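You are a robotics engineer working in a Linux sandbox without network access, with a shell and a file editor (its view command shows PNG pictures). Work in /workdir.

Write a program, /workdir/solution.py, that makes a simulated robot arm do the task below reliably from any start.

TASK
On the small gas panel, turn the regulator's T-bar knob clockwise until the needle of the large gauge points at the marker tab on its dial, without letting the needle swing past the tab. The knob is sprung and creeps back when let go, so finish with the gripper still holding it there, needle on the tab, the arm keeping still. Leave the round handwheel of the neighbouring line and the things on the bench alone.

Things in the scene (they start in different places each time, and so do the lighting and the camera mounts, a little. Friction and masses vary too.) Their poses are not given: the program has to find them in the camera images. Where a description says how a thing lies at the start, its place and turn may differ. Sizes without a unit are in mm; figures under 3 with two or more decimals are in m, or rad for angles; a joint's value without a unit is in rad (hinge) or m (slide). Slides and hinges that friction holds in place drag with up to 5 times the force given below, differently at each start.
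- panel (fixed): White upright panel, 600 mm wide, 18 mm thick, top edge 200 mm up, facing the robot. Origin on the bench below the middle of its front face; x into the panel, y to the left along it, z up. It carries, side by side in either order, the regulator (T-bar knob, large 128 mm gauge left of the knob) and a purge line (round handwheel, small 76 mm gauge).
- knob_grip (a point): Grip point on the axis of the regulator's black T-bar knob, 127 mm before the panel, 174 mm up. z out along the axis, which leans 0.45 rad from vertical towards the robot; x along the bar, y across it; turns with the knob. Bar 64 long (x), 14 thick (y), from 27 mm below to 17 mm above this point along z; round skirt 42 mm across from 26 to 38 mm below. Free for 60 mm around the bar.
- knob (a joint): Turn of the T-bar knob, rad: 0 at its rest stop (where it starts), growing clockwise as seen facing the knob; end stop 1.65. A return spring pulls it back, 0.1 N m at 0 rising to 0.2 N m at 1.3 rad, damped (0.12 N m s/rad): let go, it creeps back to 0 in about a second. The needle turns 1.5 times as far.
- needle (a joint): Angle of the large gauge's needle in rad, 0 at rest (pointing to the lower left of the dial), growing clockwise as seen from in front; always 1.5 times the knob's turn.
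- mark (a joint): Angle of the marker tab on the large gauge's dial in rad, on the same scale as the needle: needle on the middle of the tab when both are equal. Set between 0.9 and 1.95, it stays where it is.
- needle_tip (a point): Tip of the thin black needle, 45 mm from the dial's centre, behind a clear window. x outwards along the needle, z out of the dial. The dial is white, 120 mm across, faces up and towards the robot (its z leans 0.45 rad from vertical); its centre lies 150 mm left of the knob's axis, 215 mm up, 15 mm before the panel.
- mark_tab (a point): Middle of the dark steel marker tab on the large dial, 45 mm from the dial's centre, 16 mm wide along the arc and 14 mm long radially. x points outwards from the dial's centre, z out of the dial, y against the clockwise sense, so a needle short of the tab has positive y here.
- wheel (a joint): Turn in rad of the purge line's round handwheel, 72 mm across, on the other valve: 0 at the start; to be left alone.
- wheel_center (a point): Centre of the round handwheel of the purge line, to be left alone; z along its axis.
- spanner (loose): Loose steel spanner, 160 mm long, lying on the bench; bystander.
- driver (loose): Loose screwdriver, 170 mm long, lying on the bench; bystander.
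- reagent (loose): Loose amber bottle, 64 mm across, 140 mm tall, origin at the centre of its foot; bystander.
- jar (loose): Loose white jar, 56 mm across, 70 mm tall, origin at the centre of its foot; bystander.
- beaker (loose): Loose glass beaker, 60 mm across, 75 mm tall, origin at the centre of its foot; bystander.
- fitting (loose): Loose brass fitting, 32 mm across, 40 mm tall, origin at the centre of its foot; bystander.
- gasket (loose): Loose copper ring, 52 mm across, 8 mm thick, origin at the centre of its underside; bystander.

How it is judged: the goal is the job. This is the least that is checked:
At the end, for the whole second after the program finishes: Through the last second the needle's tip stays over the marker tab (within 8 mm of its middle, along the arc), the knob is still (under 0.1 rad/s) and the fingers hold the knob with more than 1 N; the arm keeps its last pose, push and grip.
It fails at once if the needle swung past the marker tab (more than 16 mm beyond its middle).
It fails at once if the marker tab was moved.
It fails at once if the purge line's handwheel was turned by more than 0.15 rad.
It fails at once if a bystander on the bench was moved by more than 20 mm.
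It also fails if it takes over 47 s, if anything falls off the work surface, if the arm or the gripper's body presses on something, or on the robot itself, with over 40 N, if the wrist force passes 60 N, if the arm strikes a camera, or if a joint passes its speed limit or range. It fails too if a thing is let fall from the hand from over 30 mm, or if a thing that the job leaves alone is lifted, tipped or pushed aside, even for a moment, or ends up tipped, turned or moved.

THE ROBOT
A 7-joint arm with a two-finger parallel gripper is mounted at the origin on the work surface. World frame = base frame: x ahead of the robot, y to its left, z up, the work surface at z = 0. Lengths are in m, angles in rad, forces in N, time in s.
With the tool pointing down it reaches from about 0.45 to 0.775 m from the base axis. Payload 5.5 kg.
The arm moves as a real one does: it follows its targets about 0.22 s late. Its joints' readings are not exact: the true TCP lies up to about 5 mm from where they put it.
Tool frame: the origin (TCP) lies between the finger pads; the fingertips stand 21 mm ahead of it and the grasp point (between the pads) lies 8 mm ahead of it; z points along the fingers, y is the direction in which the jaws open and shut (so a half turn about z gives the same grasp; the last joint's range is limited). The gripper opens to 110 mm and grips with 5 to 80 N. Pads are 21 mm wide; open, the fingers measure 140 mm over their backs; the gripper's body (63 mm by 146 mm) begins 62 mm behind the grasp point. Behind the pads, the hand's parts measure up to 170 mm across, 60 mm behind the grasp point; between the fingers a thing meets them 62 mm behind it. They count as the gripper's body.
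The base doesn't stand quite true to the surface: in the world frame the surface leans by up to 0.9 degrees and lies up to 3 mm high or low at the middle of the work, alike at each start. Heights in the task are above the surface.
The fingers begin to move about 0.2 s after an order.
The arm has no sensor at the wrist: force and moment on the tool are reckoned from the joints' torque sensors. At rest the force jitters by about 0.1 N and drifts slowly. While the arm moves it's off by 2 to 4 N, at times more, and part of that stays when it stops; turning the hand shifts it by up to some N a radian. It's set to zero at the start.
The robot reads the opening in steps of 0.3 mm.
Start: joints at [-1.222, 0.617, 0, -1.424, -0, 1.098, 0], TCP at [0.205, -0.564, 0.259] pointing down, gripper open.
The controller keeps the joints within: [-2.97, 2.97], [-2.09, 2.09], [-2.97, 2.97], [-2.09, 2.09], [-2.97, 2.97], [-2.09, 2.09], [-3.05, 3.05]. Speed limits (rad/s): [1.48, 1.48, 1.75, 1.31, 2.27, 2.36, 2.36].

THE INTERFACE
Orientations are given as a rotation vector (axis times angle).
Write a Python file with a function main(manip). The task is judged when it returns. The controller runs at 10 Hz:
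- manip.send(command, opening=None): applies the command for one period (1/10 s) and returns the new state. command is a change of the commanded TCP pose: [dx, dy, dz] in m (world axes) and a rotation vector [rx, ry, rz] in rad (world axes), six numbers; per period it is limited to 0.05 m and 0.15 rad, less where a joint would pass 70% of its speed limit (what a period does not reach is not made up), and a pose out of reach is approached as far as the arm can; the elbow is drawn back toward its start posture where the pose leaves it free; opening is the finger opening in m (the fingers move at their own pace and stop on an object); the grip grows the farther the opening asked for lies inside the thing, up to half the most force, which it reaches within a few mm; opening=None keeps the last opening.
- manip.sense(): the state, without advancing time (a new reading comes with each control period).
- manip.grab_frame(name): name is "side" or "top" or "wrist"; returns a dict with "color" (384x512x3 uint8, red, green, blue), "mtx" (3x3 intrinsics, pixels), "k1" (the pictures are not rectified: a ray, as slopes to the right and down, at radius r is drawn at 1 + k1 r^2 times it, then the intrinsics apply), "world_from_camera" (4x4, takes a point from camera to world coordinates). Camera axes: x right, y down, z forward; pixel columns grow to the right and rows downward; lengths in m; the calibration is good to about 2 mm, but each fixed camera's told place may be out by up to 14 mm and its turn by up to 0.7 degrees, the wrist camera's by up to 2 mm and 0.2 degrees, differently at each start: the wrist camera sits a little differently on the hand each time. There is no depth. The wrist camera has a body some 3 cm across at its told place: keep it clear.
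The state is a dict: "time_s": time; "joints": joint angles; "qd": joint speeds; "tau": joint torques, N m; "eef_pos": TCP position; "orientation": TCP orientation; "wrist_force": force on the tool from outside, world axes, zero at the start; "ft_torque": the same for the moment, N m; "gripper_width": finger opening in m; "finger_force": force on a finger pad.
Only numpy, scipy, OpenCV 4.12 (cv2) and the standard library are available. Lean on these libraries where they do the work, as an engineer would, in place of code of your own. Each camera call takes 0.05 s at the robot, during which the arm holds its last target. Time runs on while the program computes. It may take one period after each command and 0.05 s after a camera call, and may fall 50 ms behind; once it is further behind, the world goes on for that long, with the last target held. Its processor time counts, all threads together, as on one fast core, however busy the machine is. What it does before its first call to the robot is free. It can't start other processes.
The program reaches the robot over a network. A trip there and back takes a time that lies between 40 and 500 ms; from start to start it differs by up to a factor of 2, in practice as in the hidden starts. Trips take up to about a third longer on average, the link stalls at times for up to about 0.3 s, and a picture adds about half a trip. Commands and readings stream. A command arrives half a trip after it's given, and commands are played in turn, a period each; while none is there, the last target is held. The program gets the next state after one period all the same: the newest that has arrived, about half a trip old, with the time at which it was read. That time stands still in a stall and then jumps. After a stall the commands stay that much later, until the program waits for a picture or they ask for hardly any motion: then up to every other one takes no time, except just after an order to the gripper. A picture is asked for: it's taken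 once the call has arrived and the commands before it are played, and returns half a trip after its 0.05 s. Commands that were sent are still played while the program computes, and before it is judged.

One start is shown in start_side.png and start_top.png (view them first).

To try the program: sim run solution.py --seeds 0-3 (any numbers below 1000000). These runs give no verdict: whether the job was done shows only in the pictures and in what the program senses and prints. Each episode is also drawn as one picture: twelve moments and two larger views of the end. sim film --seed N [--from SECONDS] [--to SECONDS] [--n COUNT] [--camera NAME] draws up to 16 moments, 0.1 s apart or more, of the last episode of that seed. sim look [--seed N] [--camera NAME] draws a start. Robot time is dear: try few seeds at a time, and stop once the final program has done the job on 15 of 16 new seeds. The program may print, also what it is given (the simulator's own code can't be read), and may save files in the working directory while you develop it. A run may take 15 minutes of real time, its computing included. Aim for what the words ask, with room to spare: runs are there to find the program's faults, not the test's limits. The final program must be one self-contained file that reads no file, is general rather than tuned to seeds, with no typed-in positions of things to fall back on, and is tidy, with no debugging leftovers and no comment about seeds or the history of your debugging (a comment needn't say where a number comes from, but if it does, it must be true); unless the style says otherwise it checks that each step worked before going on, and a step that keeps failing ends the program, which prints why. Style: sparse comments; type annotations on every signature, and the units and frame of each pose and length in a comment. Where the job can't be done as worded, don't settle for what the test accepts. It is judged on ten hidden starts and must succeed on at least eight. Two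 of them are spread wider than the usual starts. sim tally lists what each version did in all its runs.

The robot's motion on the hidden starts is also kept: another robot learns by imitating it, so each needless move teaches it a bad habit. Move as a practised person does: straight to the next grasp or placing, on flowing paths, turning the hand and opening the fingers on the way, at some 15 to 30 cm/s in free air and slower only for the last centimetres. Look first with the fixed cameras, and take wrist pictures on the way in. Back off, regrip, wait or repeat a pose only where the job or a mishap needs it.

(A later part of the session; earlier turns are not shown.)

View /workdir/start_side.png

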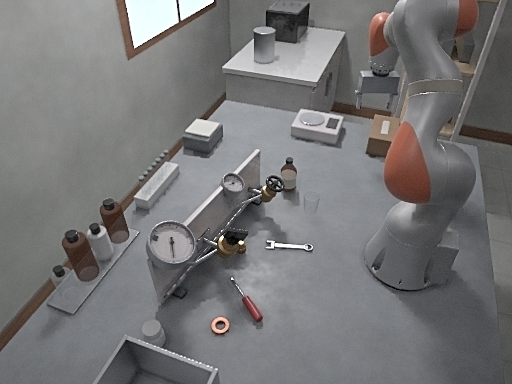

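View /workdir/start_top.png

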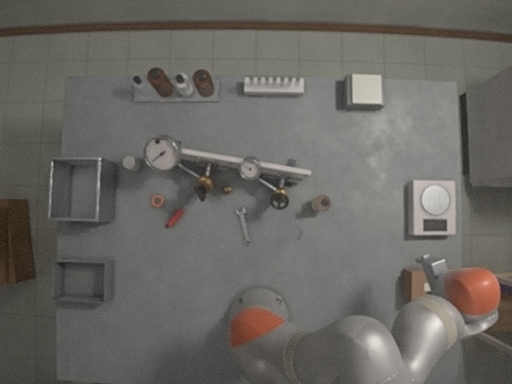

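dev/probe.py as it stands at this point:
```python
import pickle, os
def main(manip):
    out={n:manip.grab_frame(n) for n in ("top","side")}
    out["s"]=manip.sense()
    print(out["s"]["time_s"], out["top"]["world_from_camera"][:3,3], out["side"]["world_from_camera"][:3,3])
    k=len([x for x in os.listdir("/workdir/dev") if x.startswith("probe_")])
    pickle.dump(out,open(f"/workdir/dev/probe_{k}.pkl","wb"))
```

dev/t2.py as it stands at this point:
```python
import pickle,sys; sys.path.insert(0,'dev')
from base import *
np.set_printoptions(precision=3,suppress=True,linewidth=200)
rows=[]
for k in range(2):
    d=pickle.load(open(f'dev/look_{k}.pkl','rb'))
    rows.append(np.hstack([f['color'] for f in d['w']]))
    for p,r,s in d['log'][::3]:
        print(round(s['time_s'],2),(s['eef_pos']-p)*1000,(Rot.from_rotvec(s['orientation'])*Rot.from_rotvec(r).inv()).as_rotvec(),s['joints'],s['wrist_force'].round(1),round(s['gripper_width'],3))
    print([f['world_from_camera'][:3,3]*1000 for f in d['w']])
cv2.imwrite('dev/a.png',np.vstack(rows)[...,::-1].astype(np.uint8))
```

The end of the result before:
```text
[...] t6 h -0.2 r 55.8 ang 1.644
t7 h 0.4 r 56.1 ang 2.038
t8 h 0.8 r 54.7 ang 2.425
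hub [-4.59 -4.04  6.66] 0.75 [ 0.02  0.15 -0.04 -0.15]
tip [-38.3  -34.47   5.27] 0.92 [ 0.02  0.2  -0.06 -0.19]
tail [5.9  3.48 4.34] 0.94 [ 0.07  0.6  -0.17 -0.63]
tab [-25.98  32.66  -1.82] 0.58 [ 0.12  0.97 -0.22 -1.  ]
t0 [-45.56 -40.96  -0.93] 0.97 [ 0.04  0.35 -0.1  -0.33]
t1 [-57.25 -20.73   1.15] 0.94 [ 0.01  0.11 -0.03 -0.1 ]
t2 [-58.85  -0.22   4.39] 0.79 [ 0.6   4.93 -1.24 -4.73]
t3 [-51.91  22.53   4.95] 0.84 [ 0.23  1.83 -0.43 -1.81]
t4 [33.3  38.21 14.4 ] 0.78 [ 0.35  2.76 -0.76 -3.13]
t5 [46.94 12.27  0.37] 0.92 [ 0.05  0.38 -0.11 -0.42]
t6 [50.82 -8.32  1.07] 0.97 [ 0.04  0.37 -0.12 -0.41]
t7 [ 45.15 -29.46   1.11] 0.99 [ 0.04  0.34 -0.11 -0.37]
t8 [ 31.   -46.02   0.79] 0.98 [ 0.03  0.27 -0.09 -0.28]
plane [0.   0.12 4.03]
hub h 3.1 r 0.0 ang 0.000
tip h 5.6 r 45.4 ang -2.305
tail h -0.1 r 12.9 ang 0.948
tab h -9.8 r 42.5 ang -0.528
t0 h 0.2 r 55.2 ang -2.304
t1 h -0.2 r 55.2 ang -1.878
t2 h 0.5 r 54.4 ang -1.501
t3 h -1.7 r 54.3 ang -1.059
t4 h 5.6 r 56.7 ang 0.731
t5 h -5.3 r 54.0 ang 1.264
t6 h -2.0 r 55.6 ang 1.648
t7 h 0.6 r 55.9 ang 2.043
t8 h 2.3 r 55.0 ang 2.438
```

```bash
cd /workdir; cat > solution.py <<'E'
"""Turn the regulator's T-bar until the large gauge's needle is on the tab, and hold it there.

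Lengths are in m, angles in rad, forces in N, times in s. Frames:
  world  the robot's base frame
  panel  x into the panel, y to its left, z up; turned by `yaw` about world z
  face   x right, y up the slope, z out, shared by the dial and the knob's axis
  knob   origin at the grip point, x along the bar, y across it, z out along the axis
  tool   origin at the TCP, y along the jaws' travel, z along the fingers
Angles on the face count clockwise from its y axis.
"""
from __future__ import annotations

from dataclasses import dataclass, replace
from itertools import product
from typing import Any, Callable

import cv2
import numpy as np
from scipy.ndimage import uniform_filter1d
from scipy.optimize import least_squares
from scipy.spatial.transform import Rotation
from scipy.special import expit

cv2.setNumThreads(1)
Array = np.ndarray
Pose = tuple[Array, Rotation]  # TCP position (m) and tool orientation, world frame

LEAN = 0.45  # rad, face z from vertical
DIAL_HEIGHT = 0.215  # m, world
DIAL_RADIUS = 0.060  # m
DIAL_TO_KNOB = np.array([-0.112, -0.150, -0.041])  # m, panel frame
DIAL_TO_BACK_EDGE = np.array([0.033, 0.0, -0.015])  # m, panel frame, to its top rear edge
BRASS_DEPTH = 0.070  # m, valve body below the grip point, along knob z
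BAR_REST = -0.5  # rad, face frame, first guess at the bar's turn
NEEDLE_REST = -0.75 * np.pi  # rad, face frame
NEEDLE_LENGTH = 0.045  # m
NEEDLE_RISE = 0.005  # m, needle above the tab, along face z
TAB_WIDTH = 0.016  # m, along the arc
TAB_RANGE = (0.9, 1.95)  # rad past the needle's rest
GEAR = 1.5  # needle turn per knob turn

PERIOD = 0.1  # s
SHOULDER = np.array([0.0, 0.0, 0.36])  # m, world
WRIST_TO_TCP = 0.263  # m, along tool z
MIN_WRIST_REACH = 0.432  # m from the shoulder; the elbow's limit is met at 0.412
GRASP_AHEAD = 0.008  # m, grasp point along tool z
LOOK_STANDOFF = 0.080  # m, grasp point back from the grip point, along tool z
OPEN, SHUT = 0.070, 0.004  # m between the fingers
BAR_THICKNESS = 0.014  # m
NEEDLE_TOLERANCE = 0.002  # m along the arc


class Failure(Exception):
    """A step that cannot be completed."""


def face_axes(yaw: float) -> Array:
    """Face axes as columns, world frame."""
    c, s = np.cos(LEAN), np.sin(LEAN)
    return Rotation.from_euler("z", yaw).as_matrix() @ np.array([[0, c, -s], [-1, 0, 0], [0, s, c]])


def from_panel(offset: Array, yaw: float) -> Array:
    """Offsets (m) from the panel frame to the world frame."""
    return Rotation.from_euler("z", yaw).apply(offset)


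class View:
    """One camera picture with its calibration."""

    def __init__(self, frame: dict[str, Any]) -> None:
        self.rgb = frame["color"].astype(np.float32)
        self.gray = cv2.cvtColor(self.rgb, cv2.COLOR_RGB2GRAY)
        self.mtx, self.k1 = np.asarray(frame["mtx"]), float(frame["k1"])
        pose = np.asarray(frame["world_from_camera"])
        self.axes, self.origin = pose[:3, :3], pose[:3, 3]  # world frame, m

    def project(self, points: Array) -> Array:
        """World points (m) to pixels."""
        local = (points - self.origin) @ self.axes
        slope = local[..., :2] / local[..., 2:]
        slope = slope * (1 + self.k1 * (slope**2).sum(-1, keepdims=True))
        return slope * np.diag(self.mtx)[:2] + self.mtx[:2, 2]

    def sample(self, image: Array, points: Array) -> Array:
        """Values of `image` where world points (m) are drawn."""
        return sample_pixels(image, self.project(points))

    def at_height(self, point: Array, height: float) -> Array:
        """Slide a world point (m) along its line of sight to a world height (m)."""
        ray = point - self.origin
        return self.origin + ray * (height - self.origin[2]) / ray[2]


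def sample_pixels(image: Array, pixels: Array) -> Array:
    grid = pixels.astype(np.float32).reshape(-1, pixels.shape[-2], 2)
    values = cv2.remap(image, grid, None, cv2.INTER_LINEAR, borderMode=cv2.BORDER_REPLICATE)
    return values.reshape(pixels.shape[:-1])


def square_grid(half: int, step: float) -> Array:
    """Grid of (x, y), x growing with the column and y with the row, in the unit of `step`."""
    ticks = np.arange(-half, half + 1) * step
    return np.stack(np.meshgrid(ticks, ticks), -1)


# ---------------------------------------------------------------- panel and dial


def find_panel(top: View) -> tuple[Array, float]:
    """Rough dial centre (m, world) and panel yaw: a white disc with the brass valve beside it."""
    step, half = 0.004, 20  # m, cells
    xs, ys = np.meshgrid(np.arange(0.25, 1.1, step), np.arange(-0.75, 0.75, step))  # m, world
    plane = np.stack([xs, ys, np.full_like(xs, DIAL_HEIGHT)], -1)
    radius = np.linalg.norm(square_grid(half, step) / [np.cos(LEAN), 1], axis=-1)
    disc = np.clip((DIAL_RADIUS - radius) / step + 0.5, 0, 1).astype(np.float32)
    match = cv2.matchTemplate(top.sample(top.gray, plane), disc, cv2.TM_CCOEFF_NORMED)
    peaks = np.argwhere((match == cv2.dilate(match, np.ones((15, 15)))) & (match > 0.35))

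    red, green, blue = cv2.split(top.rgb)
    brass = np.clip((np.minimum(red, 2 * green - red + 0.3 * (red - blue)) - blue) / (top.gray + 20), 0, 1)
    brass = cv2.GaussianBlur(brass, (0, 0), 4)
    yaws = np.arange(-0.7, 0.7, 0.02)
    to_valve = np.array([from_panel(DIAL_TO_KNOB, y) - BRASS_DEPTH * face_axes(y)[:, 2] for y in yaws])
    candidates = []
    for row, col in peaks:
        centre = plane[row + half, col + half]
        valve = top.sample(brass, centre + to_valve)
        candidates.append((match[row, col] ** 2 * min(valve.max(), 0.2), centre, yaws[valve.argmax()]))
    score, centre, yaw = max(candidates, key=lambda c: c[0], default=(0.0, None, 0.0))
    if score < 0.02:
        raise Failure("the large gauge and its valve are not to be seen from above")
    return centre, refine_yaw(top, centre, yaw)


def refine_yaw(top: View, dial: Array, yaw: float) -> float:
    """Panel yaw from its bright top edge, which runs behind the dial (m, world)."""
    across, along = np.meshgrid(np.arange(-0.024, 0.025, 0.002), np.arange(-0.6, 0.35, 0.008))  # m, panel
    strip = DIAL_TO_BACK_EDGE + np.stack([across, along, np.zeros_like(along)], -1)
    strip = strip[np.abs(along[:, 0]) > DIAL_RADIUS + 0.01]
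    yaws = yaw + np.arange(-0.2, 0.2, 0.005)
    scores = []
    for turn in Rotation.from_euler("z", yaws).as_matrix():
        level = np.log(top.sample(top.gray, dial + strip @ turn.T) + 10)
        scores.append(np.clip(level[:, :-4] - level[:, 4:], -0.5, 0.5).mean(0).max())
    return float(yaws[np.argmax(scores)])


def needle_shape(points: Array, angle: float, blur: float) -> Array:
    """Cover of face points (m, from the hub) by the needle; `blur` in m."""
    along = points @ [np.sin(angle), np.cos(angle)]
    across = points @ [np.cos(angle), -np.sin(angle)]

    def band(x: Array, low: float, high: float) -> Array:
        return expit((x - low) / blur) - expit((x - high) / blur)

    shaft = band(along, 0.005, NEEDLE_LENGTH) * band(across, -0.0012, 0.0012)
    hub = band(along, -0.005, 0.005) * band(across, -0.005, 0.005)
    tail = band(along, -0.017, -0.005) * band(across, -0.003, 0.003)
    return shaft + hub + tail


@dataclass
class Dial:
    """The dial as one fixed camera sees it."""

    camera: str
    hub: Array  # m, world frame according to that camera
    axes: Array  # face axes, world frame
    needle: float  # rad, face frame
    quality: float  # correlation of the needle's model with the picture


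def fit_needle(view: View, dial: Dial, slack: float) -> Dial:
    """Refine the hub and the needle's angle; `slack` (m) is how far the hub is expected to be out."""
    points = square_grid(24, 0.0015).reshape(-1, 2)  # m, face frame
    points = points[np.linalg.norm(points, axis=1) < 0.035]
    seen = view.sample(view.gray, dial.hub + points @ dial.axes[:, :2].T)
    shading = np.column_stack([np.ones(len(points)), points, points**2, points.prod(1)])
    shading = np.linalg.qr(shading)[0]
    dark = shading @ (shading.T @ seen) - seen
    dark = dark / (np.linalg.norm(dark) + 1e-6)

    def model(x: Array) -> Array:
        shape = needle_shape(points - x[:2], x[2], 0.0012)
        shape = shape - shading @ (shading.T @ shape)
        return shape / np.linalg.norm(shape)

    start = max((np.array([0, 0, dial.needle + a]) for a in np.arange(-1.5, 0.7, 0.1)), key=lambda x: model(x) @ dark)
    x = least_squares(lambda x: np.append(model(x) - dark, 0.03 * x[:2] / slack), start,
                      x_scale=[0.001, 0.001, 0.05], ftol=1e-4, max_nfev=15).x
    return replace(dial, hub=dial.hub + dial.axes[:, :2] @ x[:2], needle=float(x[2]), quality=float(model(x) @ dark))


def find_dial(camera: str, view: View, centre: Array, yaw: float, reach: float) -> Dial:
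    """The resting needle within `reach` (m) of `centre` (m, world)."""
    step, half = 0.002, 17  # m, cells
    axes = face_axes(yaw)
    patch = square_grid(half, step)
    search = square_grid(half + round(reach / step), step)
    plane = centre + NEEDLE_RISE * axes[:, 2] + search @ axes[:, :2].T
    template = (1 - needle_shape(patch, NEEDLE_REST, 0.0012)).astype(np.float32)
    mask = (np.linalg.norm(patch, axis=-1) <= half * step).astype(np.float32)
    match = cv2.matchTemplate(view.sample(view.gray, plane), template, cv2.TM_CCOEFF_NORMED, mask=mask)
    col, row = cv2.minMaxLoc(np.nan_to_num(match, posinf=0.0))[3]
    return fit_needle(view, Dial(camera, plane[row + half, col + half], axes, NEEDLE_REST, 0.0), 0.005)


def find_tab(view: View, dial: Dial) -> tuple[float, float]:
    """The tab's angle (rad, face frame) and its contrast with the dial beside it."""
    step = 0.01  # rad
    angles = NEEDLE_REST + np.arange(TAB_RANGE[0] - 0.5, TAB_RANGE[1] + 0.5, step)
    radii = np.arange(0.039, 0.0475, 0.001)  # m; the bezel may hide the tab's outer part
    ring = radii[:, None, None] * np.column_stack([np.sin(angles), np.cos(angles)])
    floor = dial.hub - NEEDLE_RISE * dial.axes[:, 2]
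    level = np.log(view.sample(view.gray, floor + ring @ dial.axes[:, :2].T).mean(0) + 10)
    width = round(TAB_WIDTH / radii.mean() / step) | 1
    inside, beside = uniform_filter1d(level, width), uniform_filter1d(level, 13)
    gap = width // 2 + 10
    left, right, inside = beside[:-2 * gap], beside[2 * gap:], inside[gap:-gap]
    contrast = (left + right) / 2 - inside - 0.25 * np.abs(left - right)
    best = int(np.argmax(contrast))
    near = slice(max(best - 8, 0), best + 9)
    weight = np.maximum(contrast[near] - 0.7 * contrast[best], 0) + 1e-9
    return float(np.average(angles[gap:-gap][near], weights=weight)), float(contrast[best])


@dataclass
class Scene:
    grip: Array  # m, world, the knob's grip point
    yaw: float  # rad, of the panel
    tab: float  # rad, face frame
    dials: list[Dial]  # the one to read first comes first


def survey(top: View, side: View) -> Scene:
    """Place the knob and read the tab with the fixed cameras."""
    centre, yaw = find_panel(top)
    sightings = [(side, find_dial("side", side, centre, yaw, 0.07)), (top, find_dial("top", top, centre, yaw, 0.02))]
    sightings = [(v, d) for v, d in sightings if d.quality > 0.6 and abs(d.needle - NEEDLE_REST) < 0.2]
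    if not sightings:
        raise Failure("the needle is not to be seen at its rest")
    angles, contrasts = np.array([find_tab(v, d) for v, d in sightings]).T
    if contrasts.max() < 0.06:
        raise Failure("the marker tab is not to be seen")
    agree = np.abs(angles - angles[contrasts.argmax()]) < 0.12
    tab = np.average(angles, weights=agree * np.clip(contrasts, 0, 0.3) ** 2)
    rise = NEEDLE_RISE * face_axes(yaw)[:, 2]
    centres = [v.at_height(d.hub, DIAL_HEIGHT + rise[2]) - rise for v, d in sightings]
    centre = np.average(centres, axis=0, weights=[2 if d.camera == "top" else 1 for _, d in sightings])
    return Scene(centre + from_panel(DIAL_TO_KNOB, yaw), yaw, float(tab), [d for _, d in sightings])


# ---------------------------------------------------------------- knob


def knob_parts() -> list[Array]:
    """Point clouds (m, knob frame) whose convex hulls are the rounded bar and the skirt."""
    rounding = 0.002  # m
    ball = np.array([p for p in product((-1, 0, 1), repeat=3) if any(p)], float)
    ball *= rounding / np.linalg.norm(ball, axis=1, keepdims=True)
    corners = np.array(list(product((-1, 1), repeat=3))) * (np.array([0.032, 0.007, 0.022]) - rounding)
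    bar = (corners[:, None] + ball).reshape(-1, 3) + [0, 0, -0.005]
    turns = np.linspace(0, 2 * np.pi, 40, endpoint=False)
    skirt = np.array([[0.021 * np.cos(a), 0.021 * np.sin(a), z] for a in turns for z in (-0.026, -0.038)])
    return [bar, skirt]


KNOB_PARTS = knob_parts()


@dataclass
class Knob:
    grip: Array  # m, world
    axes: Array  # face axes, world frame
    angle: float  # rad, face frame, of the bar

    def to_world(self, points: Array) -> Array:
        """Points (m) from the knob frame to the world frame."""
        s, c = np.sin(self.angle), np.cos(self.angle)
        return self.grip + points @ (self.axes @ np.array([[s, -c, 0], [c, s, 0], [0, 0, 1]])).T

    def tool_pose(self, tilt: float, turn: float = 0.0, standoff: float = 0.0) -> Pose:
        """Grasp leaning by `tilt` towards upright in the bar's plane, `standoff` (m) back along tool z."""
        straight = Rotation.from_matrix(self.axes @ np.array([[0, -1, 0], [-1, 0, 0], [0, 0, -1]]))
        hand = straight * Rotation.from_euler("ZY", [self.angle + turn, tilt])
        return self.grip - hand.apply([0, 0, GRASP_AHEAD + standoff]), hand


def knob_outline(view: View, knob: Knob) -> tuple[Array, Array]:
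    """Points (m, knob frame) on the knob's silhouette and their outward normals in the picture."""
    pixels = [view.project(knob.to_world(part)).astype(np.float32) for part in KNOB_PARTS]
    hulls = [cv2.convexHull(p, returnPoints=False)[:, 0] for p in pixels]
    points, normals = [], []
    for this, other in ((0, 1), (1, 0)):
        loop = np.append(hulls[this], hulls[this][0])
        sides = np.diff(pixels[this][loop], axis=0)
        lengths = np.linalg.norm(sides, axis=1)
        run = np.append(0, np.cumsum(lengths))
        for at in np.arange(1.0, run[-1], 2.5):
            i = np.searchsorted(run, at) - 1
            share = (at - run[i]) / lengths[i]
            pixel = pixels[this][loop[i]] + share * sides[i]
            if cv2.pointPolygonTest(pixels[other][hulls[other]], tuple(map(float, pixel)), True) < -2:
                points.append([1 - share, share] @ KNOB_PARTS[this][loop[i:i + 2]])
                normals.append(np.array([sides[i, 1], -sides[i, 0]]) / lengths[i])
    return np.array(points), np.array(normals)


def locate_outline(view: View, level: Array, knob: Knob) -> Knob:
    """Shift and turn the knob to where its outline meets dark-to-light edges of `level`."""
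    reach = 36  # pixels at half size
    small = cv2.GaussianBlur(cv2.pyrDown(level), (0, 0), 1.0)
    gradient = np.dstack([cv2.Sobel(small, cv2.CV_32F, *order, scale=1 / 8) for order in ((1, 0), (0, 1))])
    gradient /= np.linalg.norm(gradient, axis=-1, keepdims=True) + 0.04
    gradient = np.pad(gradient, ((reach, reach), (reach, reach), (0, 0)))
    points, normals = knob_outline(view, knob)
    best = (-np.inf, knob.angle, np.zeros(2))
    for angle in knob.angle + np.arange(-0.2, 0.21, 0.1):
        pixels = np.rint(view.project(replace(knob, angle=angle).to_world(points)) / 2).astype(int)
        pixels = np.clip(pixels, 0, np.array(small.shape[::-1]) - 1)
        score = sum(gradient[v:v + 2 * reach + 1, u:u + 2 * reach + 1] @ n
                    for (u, v), n in zip(pixels[::2], normals[::2].astype(np.float32)))
        _, peak, _, place = cv2.minMaxLoc(score)
        if peak > best[0]:
            best = (peak, angle, 2.0 * (np.array(place) - reach))
    _, angle, shift = best
    depth = (knob.grip - view.origin) @ view.axes[:, 2]
    grip = knob.grip + view.axes[:, :2] @ shift * depth / view.mtx[0, 0]
    return replace(knob, grip=view.at_height(grip, knob.grip[2]), angle=float(angle))


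def fit_knob(view: View, guess: Knob) -> tuple[Knob, float]:
    """The knob in a wrist picture, and the share of its outline that lies on edges."""
    level = np.log(view.rgb[..., 0] + 25)  # brass is brightest in red
    knob = locate_outline(view, level, guess)
    level = cv2.GaussianBlur(level, (0, 0), 0.7)
    support = 0.0
    for reach in (6.0, 4.0, 2.5, 2.0):  # pixels
        points, normals = knob_outline(view, knob)
        pixels = view.project(knob.to_world(points))
        offsets = np.arange(-reach - 0.75, reach + 0.8, 0.25)
        profile = sample_pixels(level, pixels[:, None] + offsets[:, None] * normals[:, None])
        rise = profile[:, 6:] - profile[:, :-6]
        edges = pixels + offsets[3:-3][rise.argmax(1), None] * normals
        weight = np.sqrt(np.clip(rise.max(1) / 0.15, 0, 1))

        def misses(x: Array) -> Array:
            moved = view.project(Knob(x[:3], knob.axes, x[3]).to_world(points))
            return np.append(weight * ((moved - edges) * normals).sum(1), (x[2] - guess.grip[2]) / 0.005)

        fit = least_squares(misses, np.append(knob.grip, knob.angle), loss="cauchy", f_scale=reach / 4,
                            x_scale=[0.001, 0.001, 0.001, 0.02], ftol=1e-4, max_nfev=10)
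        knob = Knob(fit.x[:3], knob.axes, float(fit.x[3]))
        support = float(np.mean((weight > 0.55) & (np.abs(fit.fun[:-1]) < 1.2 * weight)))
    return knob, support
E
cat > dev/t4.py <<'E'
import pickle,sys,time,glob; sys.path.insert(0,'.')
from solution import *
np.set_printoptions(precision=3,suppress=True,linewidth=200)
def show(d,name):
    top,side=View(d['top']),View(d['side']); t=time.process_time()
    sc=survey(top,side); t=time.process_time()-t
    V={'top':top,'side':side}
    print(name,'t%.2f'%t,sc.grip,'yaw %.3f tab %.3f'%(sc.yaw,sc.tab-NEEDLE_REST),[(x.camera,round(x.quality,2),round(x.needle-NEEDLE_REST,3),np.array(find_tab(V[x.camera],x))-[NEEDLE_REST,0]) for x in sc.dials])
    ims=[]
    for x in sc.dials:
        v=V[x.camera]; g=square_grid(80,.0009)[::-1]; P=x.hub+g@x.axes[:,:2].T
        im=cv2.remap(v.rgb,v.project(P).astype(np.float32),None,cv2.INTER_CUBIC).clip(0,255).astype(np.uint8)
        cv2.circle(im,(80,80),2,(255,0,0),-1)
        p=x.hub-NEEDLE_RISE*x.axes[:,2]+x.axes[:,:2]@(.045*np.array([np.sin(sc.tab),np.cos(sc.tab)])); px=v.project(p)
        j=np.unravel_index(np.linalg.norm(v.project(P)-px,axis=-1).argmin(),P.shape[:2]); cv2.circle(im,(int(j[1]),int(j[0])),2,(0,255,0),-1); ims.append(im)
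    while len(ims)<2: ims.append(ims[0]*0)
    return sc,np.hstack(ims)
if __name__=='__main__':
    ims=[]
    for k in range(8): ims.append(show(pickle.load(open(f'dev/probe_{k}.pkl','rb')),k)[1])
    ref=pickle.load(open('dev/probe_3.pkl','rb'))
    for k in range(3,51,2):
        d={n:dict(ref[n],color=cv2.imread(f'pics/look_{k+i}.png')[...,::-1]) for i,n in enumerate(('top','side'))}
        try: ims.append(show(d,f'L{(k+3)//2}')[1])
        except Failure as e: print(k,e); ims.append(ims[0]*0)
    ims+=[ims[0]*0]*4
    cv2.imwrite('dev/a.png',np.vstack([np.hstack(ims[i:i+6]) for i in range(0,36,6)])[...,::-1])
    ov=[]
    for k in range(2):
        d=pickle.load(open(f'dev/look_{k}.pkl','rb')); sc,_=show(d,k)
        for f in d['w'][:2]:
            v=View(f); t=time.process_time(); kn,s=fit_knob(v,Knob(sc.grip,face_axes(sc.yaw),BAR_REST)); print(kn.grip*1000,kn.angle,s,time.process_time()-t)
            im=cv2.resize(f['color'],None,fx=4,fy=4,interpolation=cv2.INTER_CUBIC)
            for p in v.project(kn.to_world(knob_outline(v,kn)[0])): cv2.circle(im,tuple(np.rint(p*4+1.5).astype(int)),1,(255,0,0),-1)
            ov.append(im[640:1320,800:1280])
    cv2.imwrite('dev/b.png',np.hstack(ov)[...,::-1])
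E
OMP_NUM_THREADS=1 python3 dev/t4.py
```

View /workdir/dev/a.png

View /workdir/dev/b.png

```text
0 t0.06 [0.551 0.157 0.174] yaw -0.210 tab 0.898 [('side', 0.97, -0.008, array([0.897, 0.911])), ('top', 0.96, 0.007, array([0.899, 0.221]))]
1 t0.08 [ 0.587 -0.139  0.174] yaw 0.170 tab 1.478 [('side', 0.95, -0.008, array([1.498, 1.28 ])), ('top', 0.97, -0.005, array([1.457, 0.434]))]
2 t0.06 [ 0.551 -0.081  0.174] yaw -0.170 tab 1.076 [('side', 0.95, -0.006, array([1.083, 0.972])), ('top', 0.94, 0.002, array([1.068, 0.534]))]
3 t0.06 [ 0.579 -0.173  0.174] yaw 0.035 tab 1.461 [('side', 0.97, 0.005, array([1.483, 1.269])), ('top', 0.9, 0.042, array([1.439, 0.466]))]
4 t0.05 [0.57  0.092 0.174] yaw -0.185 tab 1.420 [('side', 0.97, -0.004, array([1.435, 0.78 ])), ('top', 0.96, -0.001, array([1.405, 0.517]))]
5 t0.05 [ 0.494 -0.115  0.174] yaw -0.040 tab 1.831 [('side', 0.95, 0.024, array([1.842, 1.159])), ('top', 0.92, -0.006, array([1.794, 0.165]))]
6 t0.06 [0.51  0.204 0.174] yaw 0.095 tab 1.175 [('side', 0.86, -0.033, array([1.204, 0.336])), ('top', 0.96, -0.015, array([1.146, 0.611]))]
7 t0.06 [0.475 0.127 0.174] yaw -0.185 tab 1.455 [('side', 0.95, -0.016, array([1.471, 0.484])), ('top', 0.95, -0.005, array([1.438, 0.506]))]
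L3 t0.06 [ 0.579 -0.173  0.174] yaw 0.035 tab 1.462 [('side', 0.97, 0.005, array([1.483, 1.282])), ('top', 0.9, 0.057, array([1.442, 0.471]))]
L4 t0.08 [0.566 0.09  0.174] yaw -0.165 tab 1.401 [('side', 0.97, -0.021, array([1.392, 0.749])), ('top', 0.96, -0.004, array([1.409, 0.518]))]
L5 t0.05 [ 0.506 -0.202  0.174] yaw -0.060 tab 1.153 [('side', 0.97, 0.008, array([1.162, 0.938])), ('top', 0.96, -0.008, array([1.143, 0.629]))]
L6 t0.05 [ 0.482 -0.098  0.174] yaw -0.035 tab 1.826 [('side', 0.95, 0.028, array([1.836, 1.18 ])), ('top', 0.92, -0.009, array([1.793, 0.166]))]
L7 t0.05 [0.553 0.172 0.174] yaw -0.110 tab 1.190 [('side', 0.95, -0.035, array([1.16 , 0.799])), ('top', 0.93, -0.007, array([1.22 , 0.486]))]
L8 t0.06 [0.493 0.232 0.174] yaw 0.095 tab 1.158 [('side', 0.86, -0.054, array([1.167, 0.339])), ('top', 0.96, -0.007, array([1.149, 0.542]))]
L9 t0.05 [0.491 0.116 0.174] yaw 0.140 tab 0.961 [('side', 0.96, 0.052, array([0.988, 0.8  ])), ('top', 0.96, 0.013, array([0.933, 0.428]))]
L10 t0.05 [0.599 0.107 0.174] yaw -0.160 tab 1.247 [('side', 0.98, -0.012, array([1.245, 0.651])), ('top', 0.95, -0.012, array([1.258, 0.098]))]
L11 t0.05 [0.468 0.116 0.174] yaw -0.165 tab 1.431 [('side', 0.95, -0.02, array([1.431, 0.47 ])), ('top', 0.95, -0.018, array([1.431, 0.515]))]
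L12 t0.05 [0.497 0.157 0.174] yaw -0.120 tab 1.481 [('side', 0.95, 0.012, array([1.48 , 0.757])), ('top', 0.94, -0.014, array([1.482, 0.635]))]
L13 t0.05 [ 0.509 -0.077  0.174] yaw -0.060 tab 1.792 [('side', 0.97, 0.058, array([1.822, 0.836])), ('top', 0.95, 0.009, array([1.762, 0.515]))]
L14 t0.05 [ 0.545 -0.265  0.174] yaw 0.145 tab 0.988 [('side', 0.93, 0.017, array([0.972, 1.054])), ('top', 0.92, -0.008, array([1.004, 0.673]))]
L15 t0.05 [0.576 0.136 0.174] yaw -0.175 tab 1.821 [('side', 0.97, 0.035, array([1.838, 0.812])), ('top', 0.96, -0.002, array([1.804, 0.6  ]))]
L16 t0.05 [0.447 0.181 0.174] yaw -0.015 tab 1.635 [('side', 0.88, -0.012, array([1.631, 0.518])), ('top', 0.96, -0.011, array([1.638, 0.638]))]
L17 t0.05 [0.474 0.036 0.174] yaw -0.050 tab 1.534 [('side', 0.95, -0.004, array([1.523, 0.969])), ('top', 0.96, 0.002, array([1.545, 0.407]))]
L18 t0.06 [ 0.405 -0.18   0.174] yaw -0.170 tab 1.679 [('side', 0.97, -0.001, array([1.675, 0.93 ])), ('top', 0.91, -0.024, array([1.684, 0.275]))]
L19 t0.06 [0.565 0.135 0.174] yaw -0.155 tab 1.386 [('side', 0.94, 0.02, array([1.412, 0.486])), ('top', 0.95, -0.008, array([1.36 , 0.554]))]
L20 t0.05 [ 0.487 -0.09   0.174] yaw 0.030 tab 1.179 [('side', 0.93, -0.013, array([1.174, 0.402])), ('top', 0.95, 0.012, array([1.185, 0.507]))]
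L21 t0.06 [ 0.479 -0.069  0.174] yaw -0.125 tab 1.624 [('side', 0.96, 0.037, array([1.647, 1.088])), ('top', 0.93, 0.014, array([1.602, 0.425]))]
L22 t0.05 [ 0.447 -0.122  0.174] yaw 0.090 tab 0.966 [('side', 0.95, 0.031, array([0.98 , 0.776])), ('top', 0.94, -0.002, array([0.952, 0.411]))]
L23 t0.05 [ 0.531 -0.226  0.174] yaw -0.155 tab 1.261 [('side', 0.96, -0.016, array([1.235, 0.774])), ('top', 0.95, -0.01, array([1.287, 0.64 ]))]
L24 t0.05 [0.481 0.037 0.174] yaw 0.000 tab 1.322 [('side', 0.96, -0.02, array([1.303, 1.206])), ('top', 0.93, -0.018, array([1.342, 0.535]))]
L25 t0.05 [ 0.56  -0.176  0.174] yaw -0.005 tab 1.896 [('side', 0.95, 0.046, array([1.901, 0.747])), ('top', 0.93, 0.002, array([1.891, 0.438]))]
L26 t0.07 [ 0.45  -0.022  0.174] yaw 0.090 tab 1.255 [('side', 0.97, 0.005, array([1.259, 0.828])), ('top', 0.94, 0.007, array([1.249, 0.219]))]
0 t0.06 [0.551 0.157 0.174] yaw -0.210 tab 0.898 [('side', 0.97, -0.008, array([0.897, 0.911])), ('top', 0.96, 0.007, array([0.899, 0.221]))]
[545.022 145.12  157.141] -0.6211881490363955 0.6875 0.023082357999999914
[545.057 143.822 156.923] -0.6417054421703019 0.8125 0.026296376999999982
1 t0.05 [ 0.494 -0.115  0.174] yaw -0.040 tab 1.831 [('side', 0.95, 0.024, array([1.842, 1.159])), ('top', 0.92, -0.006, array([1.794, 0.165]))]
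[ 490.935 -112.317  157.66 ] -0.5867790922404849 0.5405405405405406 0.02384537799999986
[ 491.085 -113.396  155.991] -0.6001632023396296 0.7142857142857143 0.026348448000000246
```

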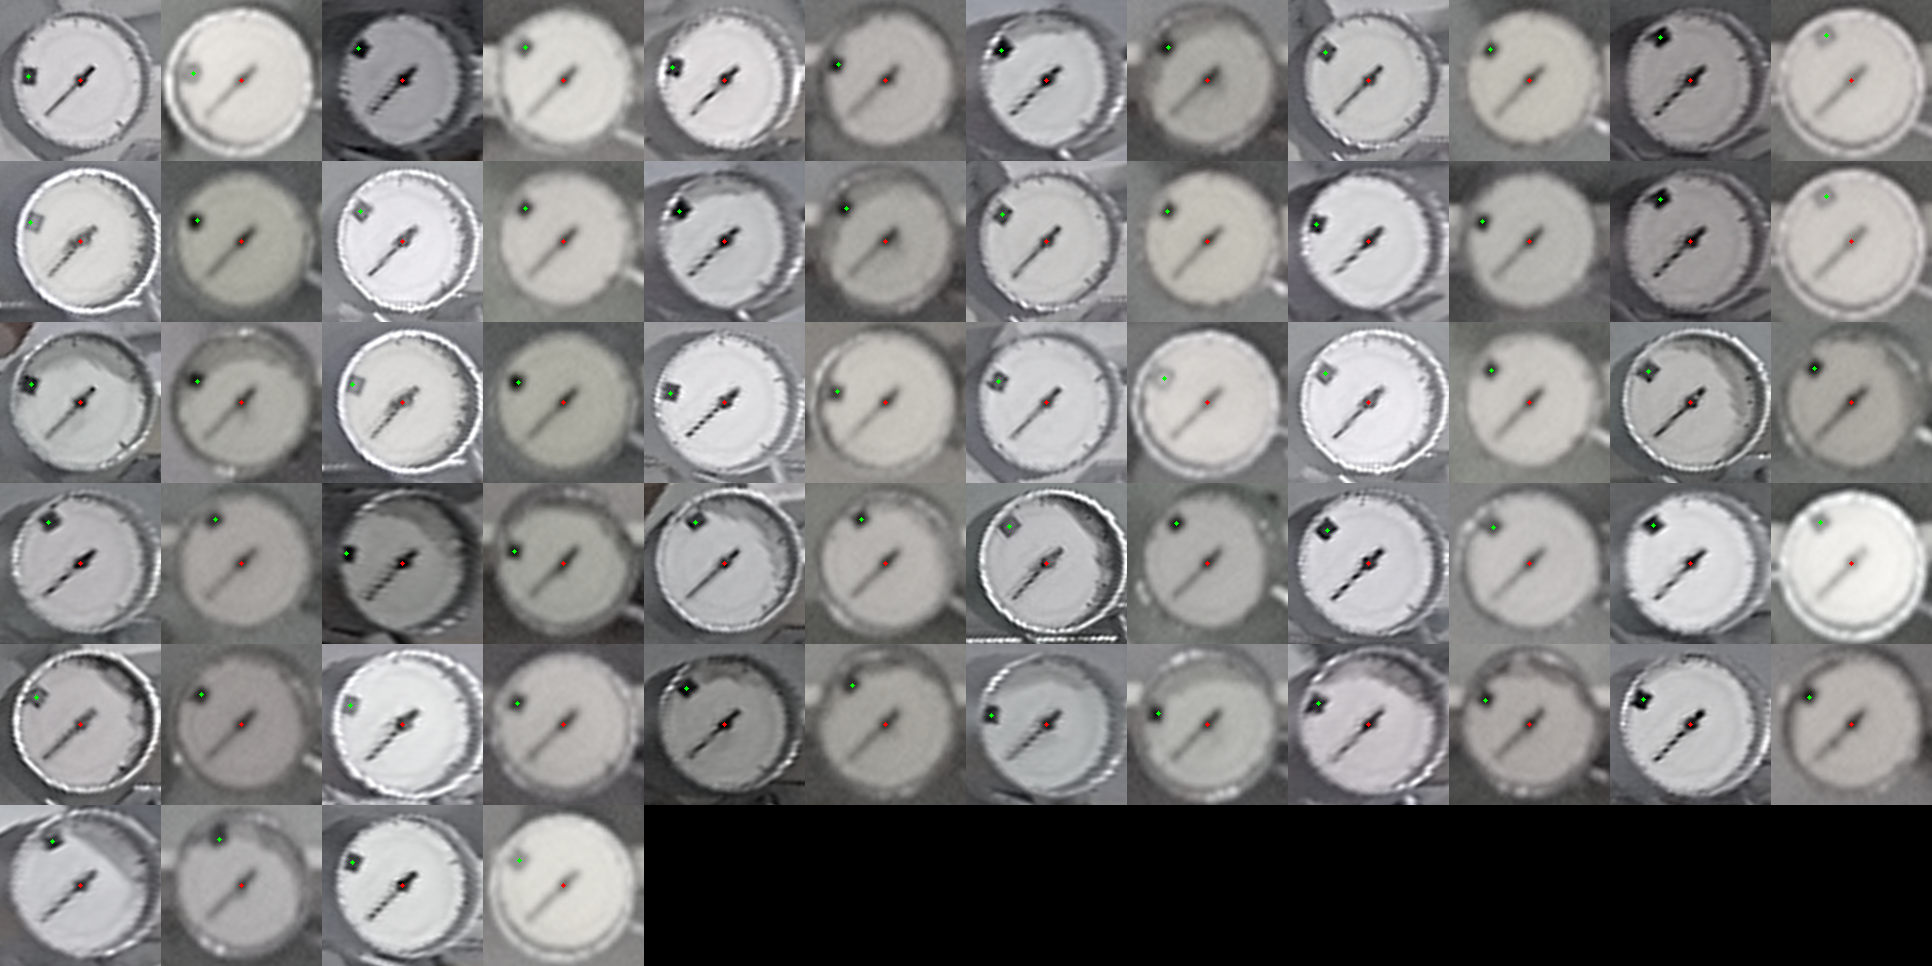

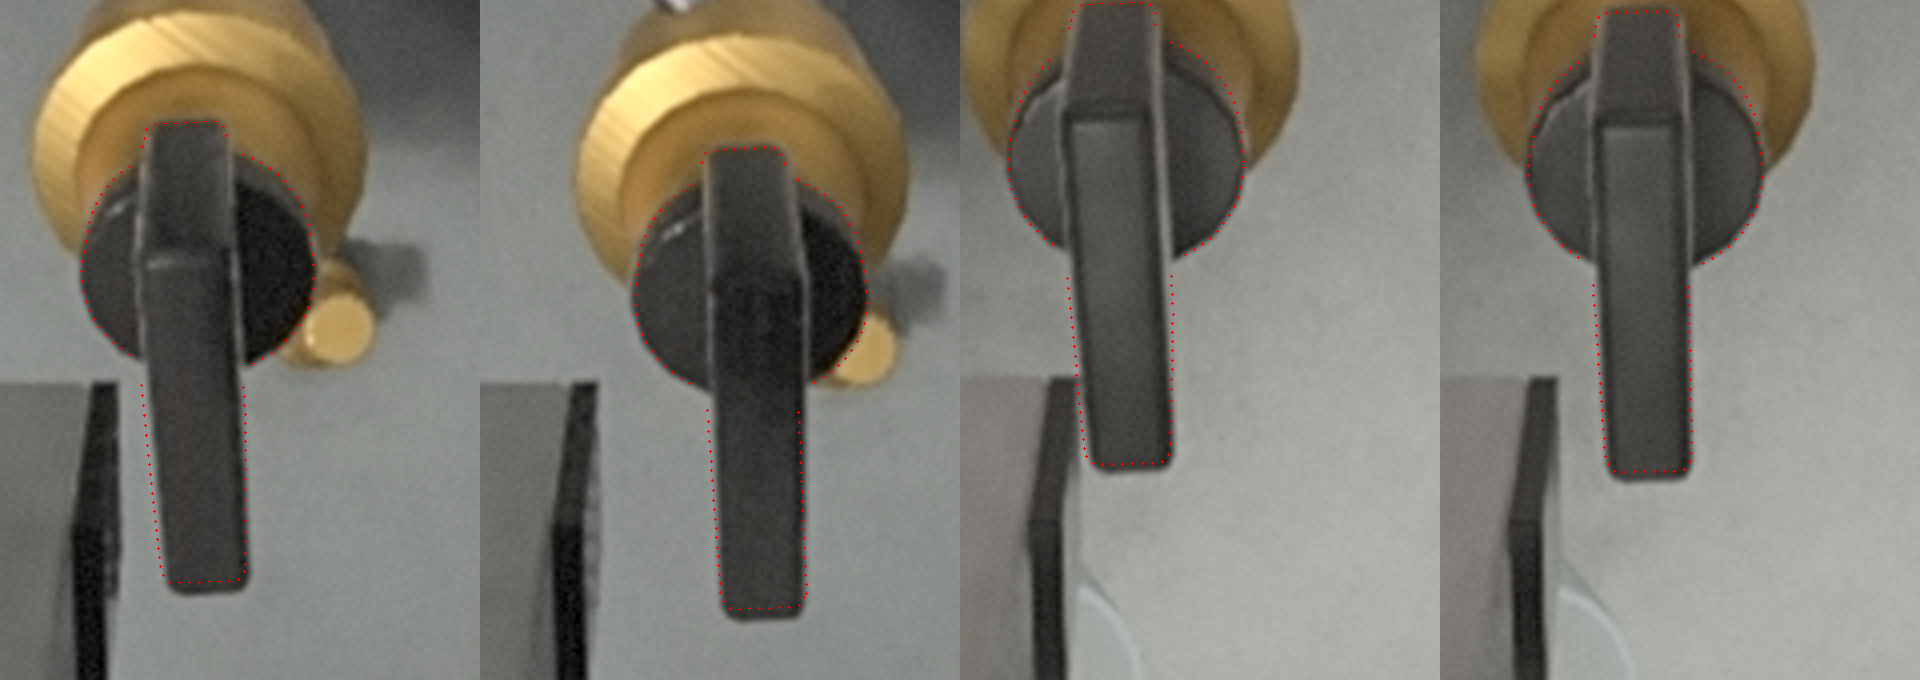

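```bash
cd /workdir; cat > dev/t5.py <<'E'
import pickle,sys,time,glob; sys.path.insert(0,'.')
import solution as S
from solution import *
np.set_printoptions(precision=3,suppress=True,linewidth=200)
def parts(p):
    Lt,Lb,Wt,Wb,rt,rb=p; rounding=.002
    ball=np.array([q for q in product((-1,0,1),repeat=3) if any(q)],float); ball*=rounding/np.linalg.norm(ball,axis=1,keepdims=True)
    c=np.array([[sx*(L-rounding),sy*(W-rounding),z] for sx in(-1,1) for sy in(-1,1) for L,W,z in((Lt,Wt,.015),(Lb,Wb,-.025))])
    t=np.linspace(0,2*np.pi,40,endpoint=False)
    return [(c[:,None]+ball).reshape(-1,3),np.array([[r*np.cos(a),r*np.sin(a),z] for a in t for r,z in((rt,-.026),(rb,-.038))])]
data=[];x=[]
for k in range(2):
    d=pickle.load(open(f'dev/look_{k}.pkl','rb')); sc=survey(View(d['top']),View(d['side']))
    for f in d['w'][:2]:
        v=View(f); kn,s=fit_knob(v,Knob(sc.grip,face_axes(sc.yaw),BAR_REST)); g=v.at_height(kn.grip,.1725)
        data.append((v,kn.axes,cv2.GaussianBlur(np.log(v.rgb[...,0]+25),(0,0),.7),f)); x+=[g[0],g[1],kn.angle]
x=np.r_[.031,.031,.0055,.0065,.0195,.0195,x]
def kn(x,i): return Knob(np.r_[x[6+3*i:8+3*i],.1725],data[i][1],x[8+3*i])
for reach in (5,4,3,2,2):
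    S.KNOB_PARTS=parts(x[:6]); E=[]
    for i,(v,A,level,f) in enumerate(data):
        pts,n=knob_outline(v,kn(x,i)); px=v.project(kn(x,i).to_world(pts)); off=np.arange(-reach-.75,reach+.8,.25)
        pr=sample_pixels(level,px[:,None]+off[:,None]*n[:,None]); rise=pr[:,6:]-pr[:,:-6]
        e=px+off[3:-3][rise.argmax(1),None]*n
        sk=np.array([cv2.pointPolygonTest(cv2.convexHull(v.project(kn(x,i).to_world(S.KNOB_PARTS[1])).astype(np.float32)),tuple(map(float,q)),True) for q in px])>-.5
        E.append((e,sk))
    def res(x):
        P=parts(x[:6]); r=[]
        for i,(v,*_) in enumerate(data):
            H=[cv2.convexHull((v.project(kn(x,i).to_world(p))).astype(np.float32)) for p in P]
            r+=[cv2.pointPolygonTest(H[int(s)],tuple(map(float,q)),True) for q,s in zip(*E[i])]
        return np.array(r)
    f=least_squares(res,x,loss='cauchy',f_scale=.7,diff_step=None,jac=lambda x:np.array([(res(x+h)-res(x-h))/2e-4 for h in np.eye(len(x))*1e-4]).T,x_scale='jac'); x=f.x
    print(x[:6]*1000,x[6:].reshape(-1,3)*[1000,1000,1],np.median(abs(f.fun)))
S.KNOB_PARTS=parts(x[:6]);ov=[];ov2=[]
for i,(v,A,level,f) in enumerate(data):
    im=cv2.resize(f['color'],None,fx=4,fy=4,interpolation=cv2.INTER_CUBIC)
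    for p in v.project(kn(x,i).to_world(knob_outline(v,kn(x,i))[0])): cv2.circle(im,tuple(np.rint(p*4+1.5).astype(int)),1,(255,0,0),-1)
    ov.append(im[600:1320,800:1280])
for k in range(2):
    f=pickle.load(open(f'dev/look_{k}.pkl','rb'))['w'][3]; v=View(f); i=2*k+1
    im=cv2.resize(f['color'],None,fx=8,fy=8,interpolation=cv2.INTER_CUBIC)
    for p in v.project(kn(x,i).to_world(knob_outline(v,kn(x,i))[0])): cv2.circle(im,tuple(np.rint(p*8+3.5).astype(int)),2,(255,0,0),-1)
    ov2.append(im[250*8:370*8,340*8:460*8])
cv2.imwrite('dev/b.png',np.vstack([np.hstack(ov),np.hstack(ov2)])[...,::-1])
E
python3 dev/t5.py
```

View /workdir/dev/b.png

```text
[30.554 29.719  5.761  6.105 20.009 18.462] [[ 547.322  149.136   -0.633]
 [ 547.29   149.334   -0.666]
 [ 491.767 -108.907   -0.599]
 [ 491.782 -108.886   -0.614]] 0.3254567206528577
[30.589 29.755  5.808  5.873 19.999 18.389] [[ 547.354  149.094   -0.631]
 [ 547.309  149.377   -0.666]
 [ 491.82  -108.972   -0.598]
 [ 491.832 -108.914   -0.614]] 0.3501289372514233
[30.569 29.789  5.826  5.782 20.012 18.426] [[ 547.34   149.077   -0.633]
 [ 547.307  149.318   -0.663]
 [ 491.852 -108.989   -0.596]
 [ 491.832 -108.915   -0.615]] 0.3167518821161194
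[30.543 29.756  5.774  6.093 19.999 18.563] [[ 547.341  149.032   -0.628]
 [ 547.296  149.291   -0.667]
 [ 491.779 -108.946   -0.599]
 [ 491.778 -108.921   -0.612]] 0.3493323079024391
[30.48  29.831  5.809  5.925 19.988 18.621] [[ 547.322  149.023   -0.629]
 [ 547.286  149.29    -0.662]
 [ 491.735 -109.007   -0.597]
 [ 491.786 -108.955   -0.614]] 0.33712089851945254
```

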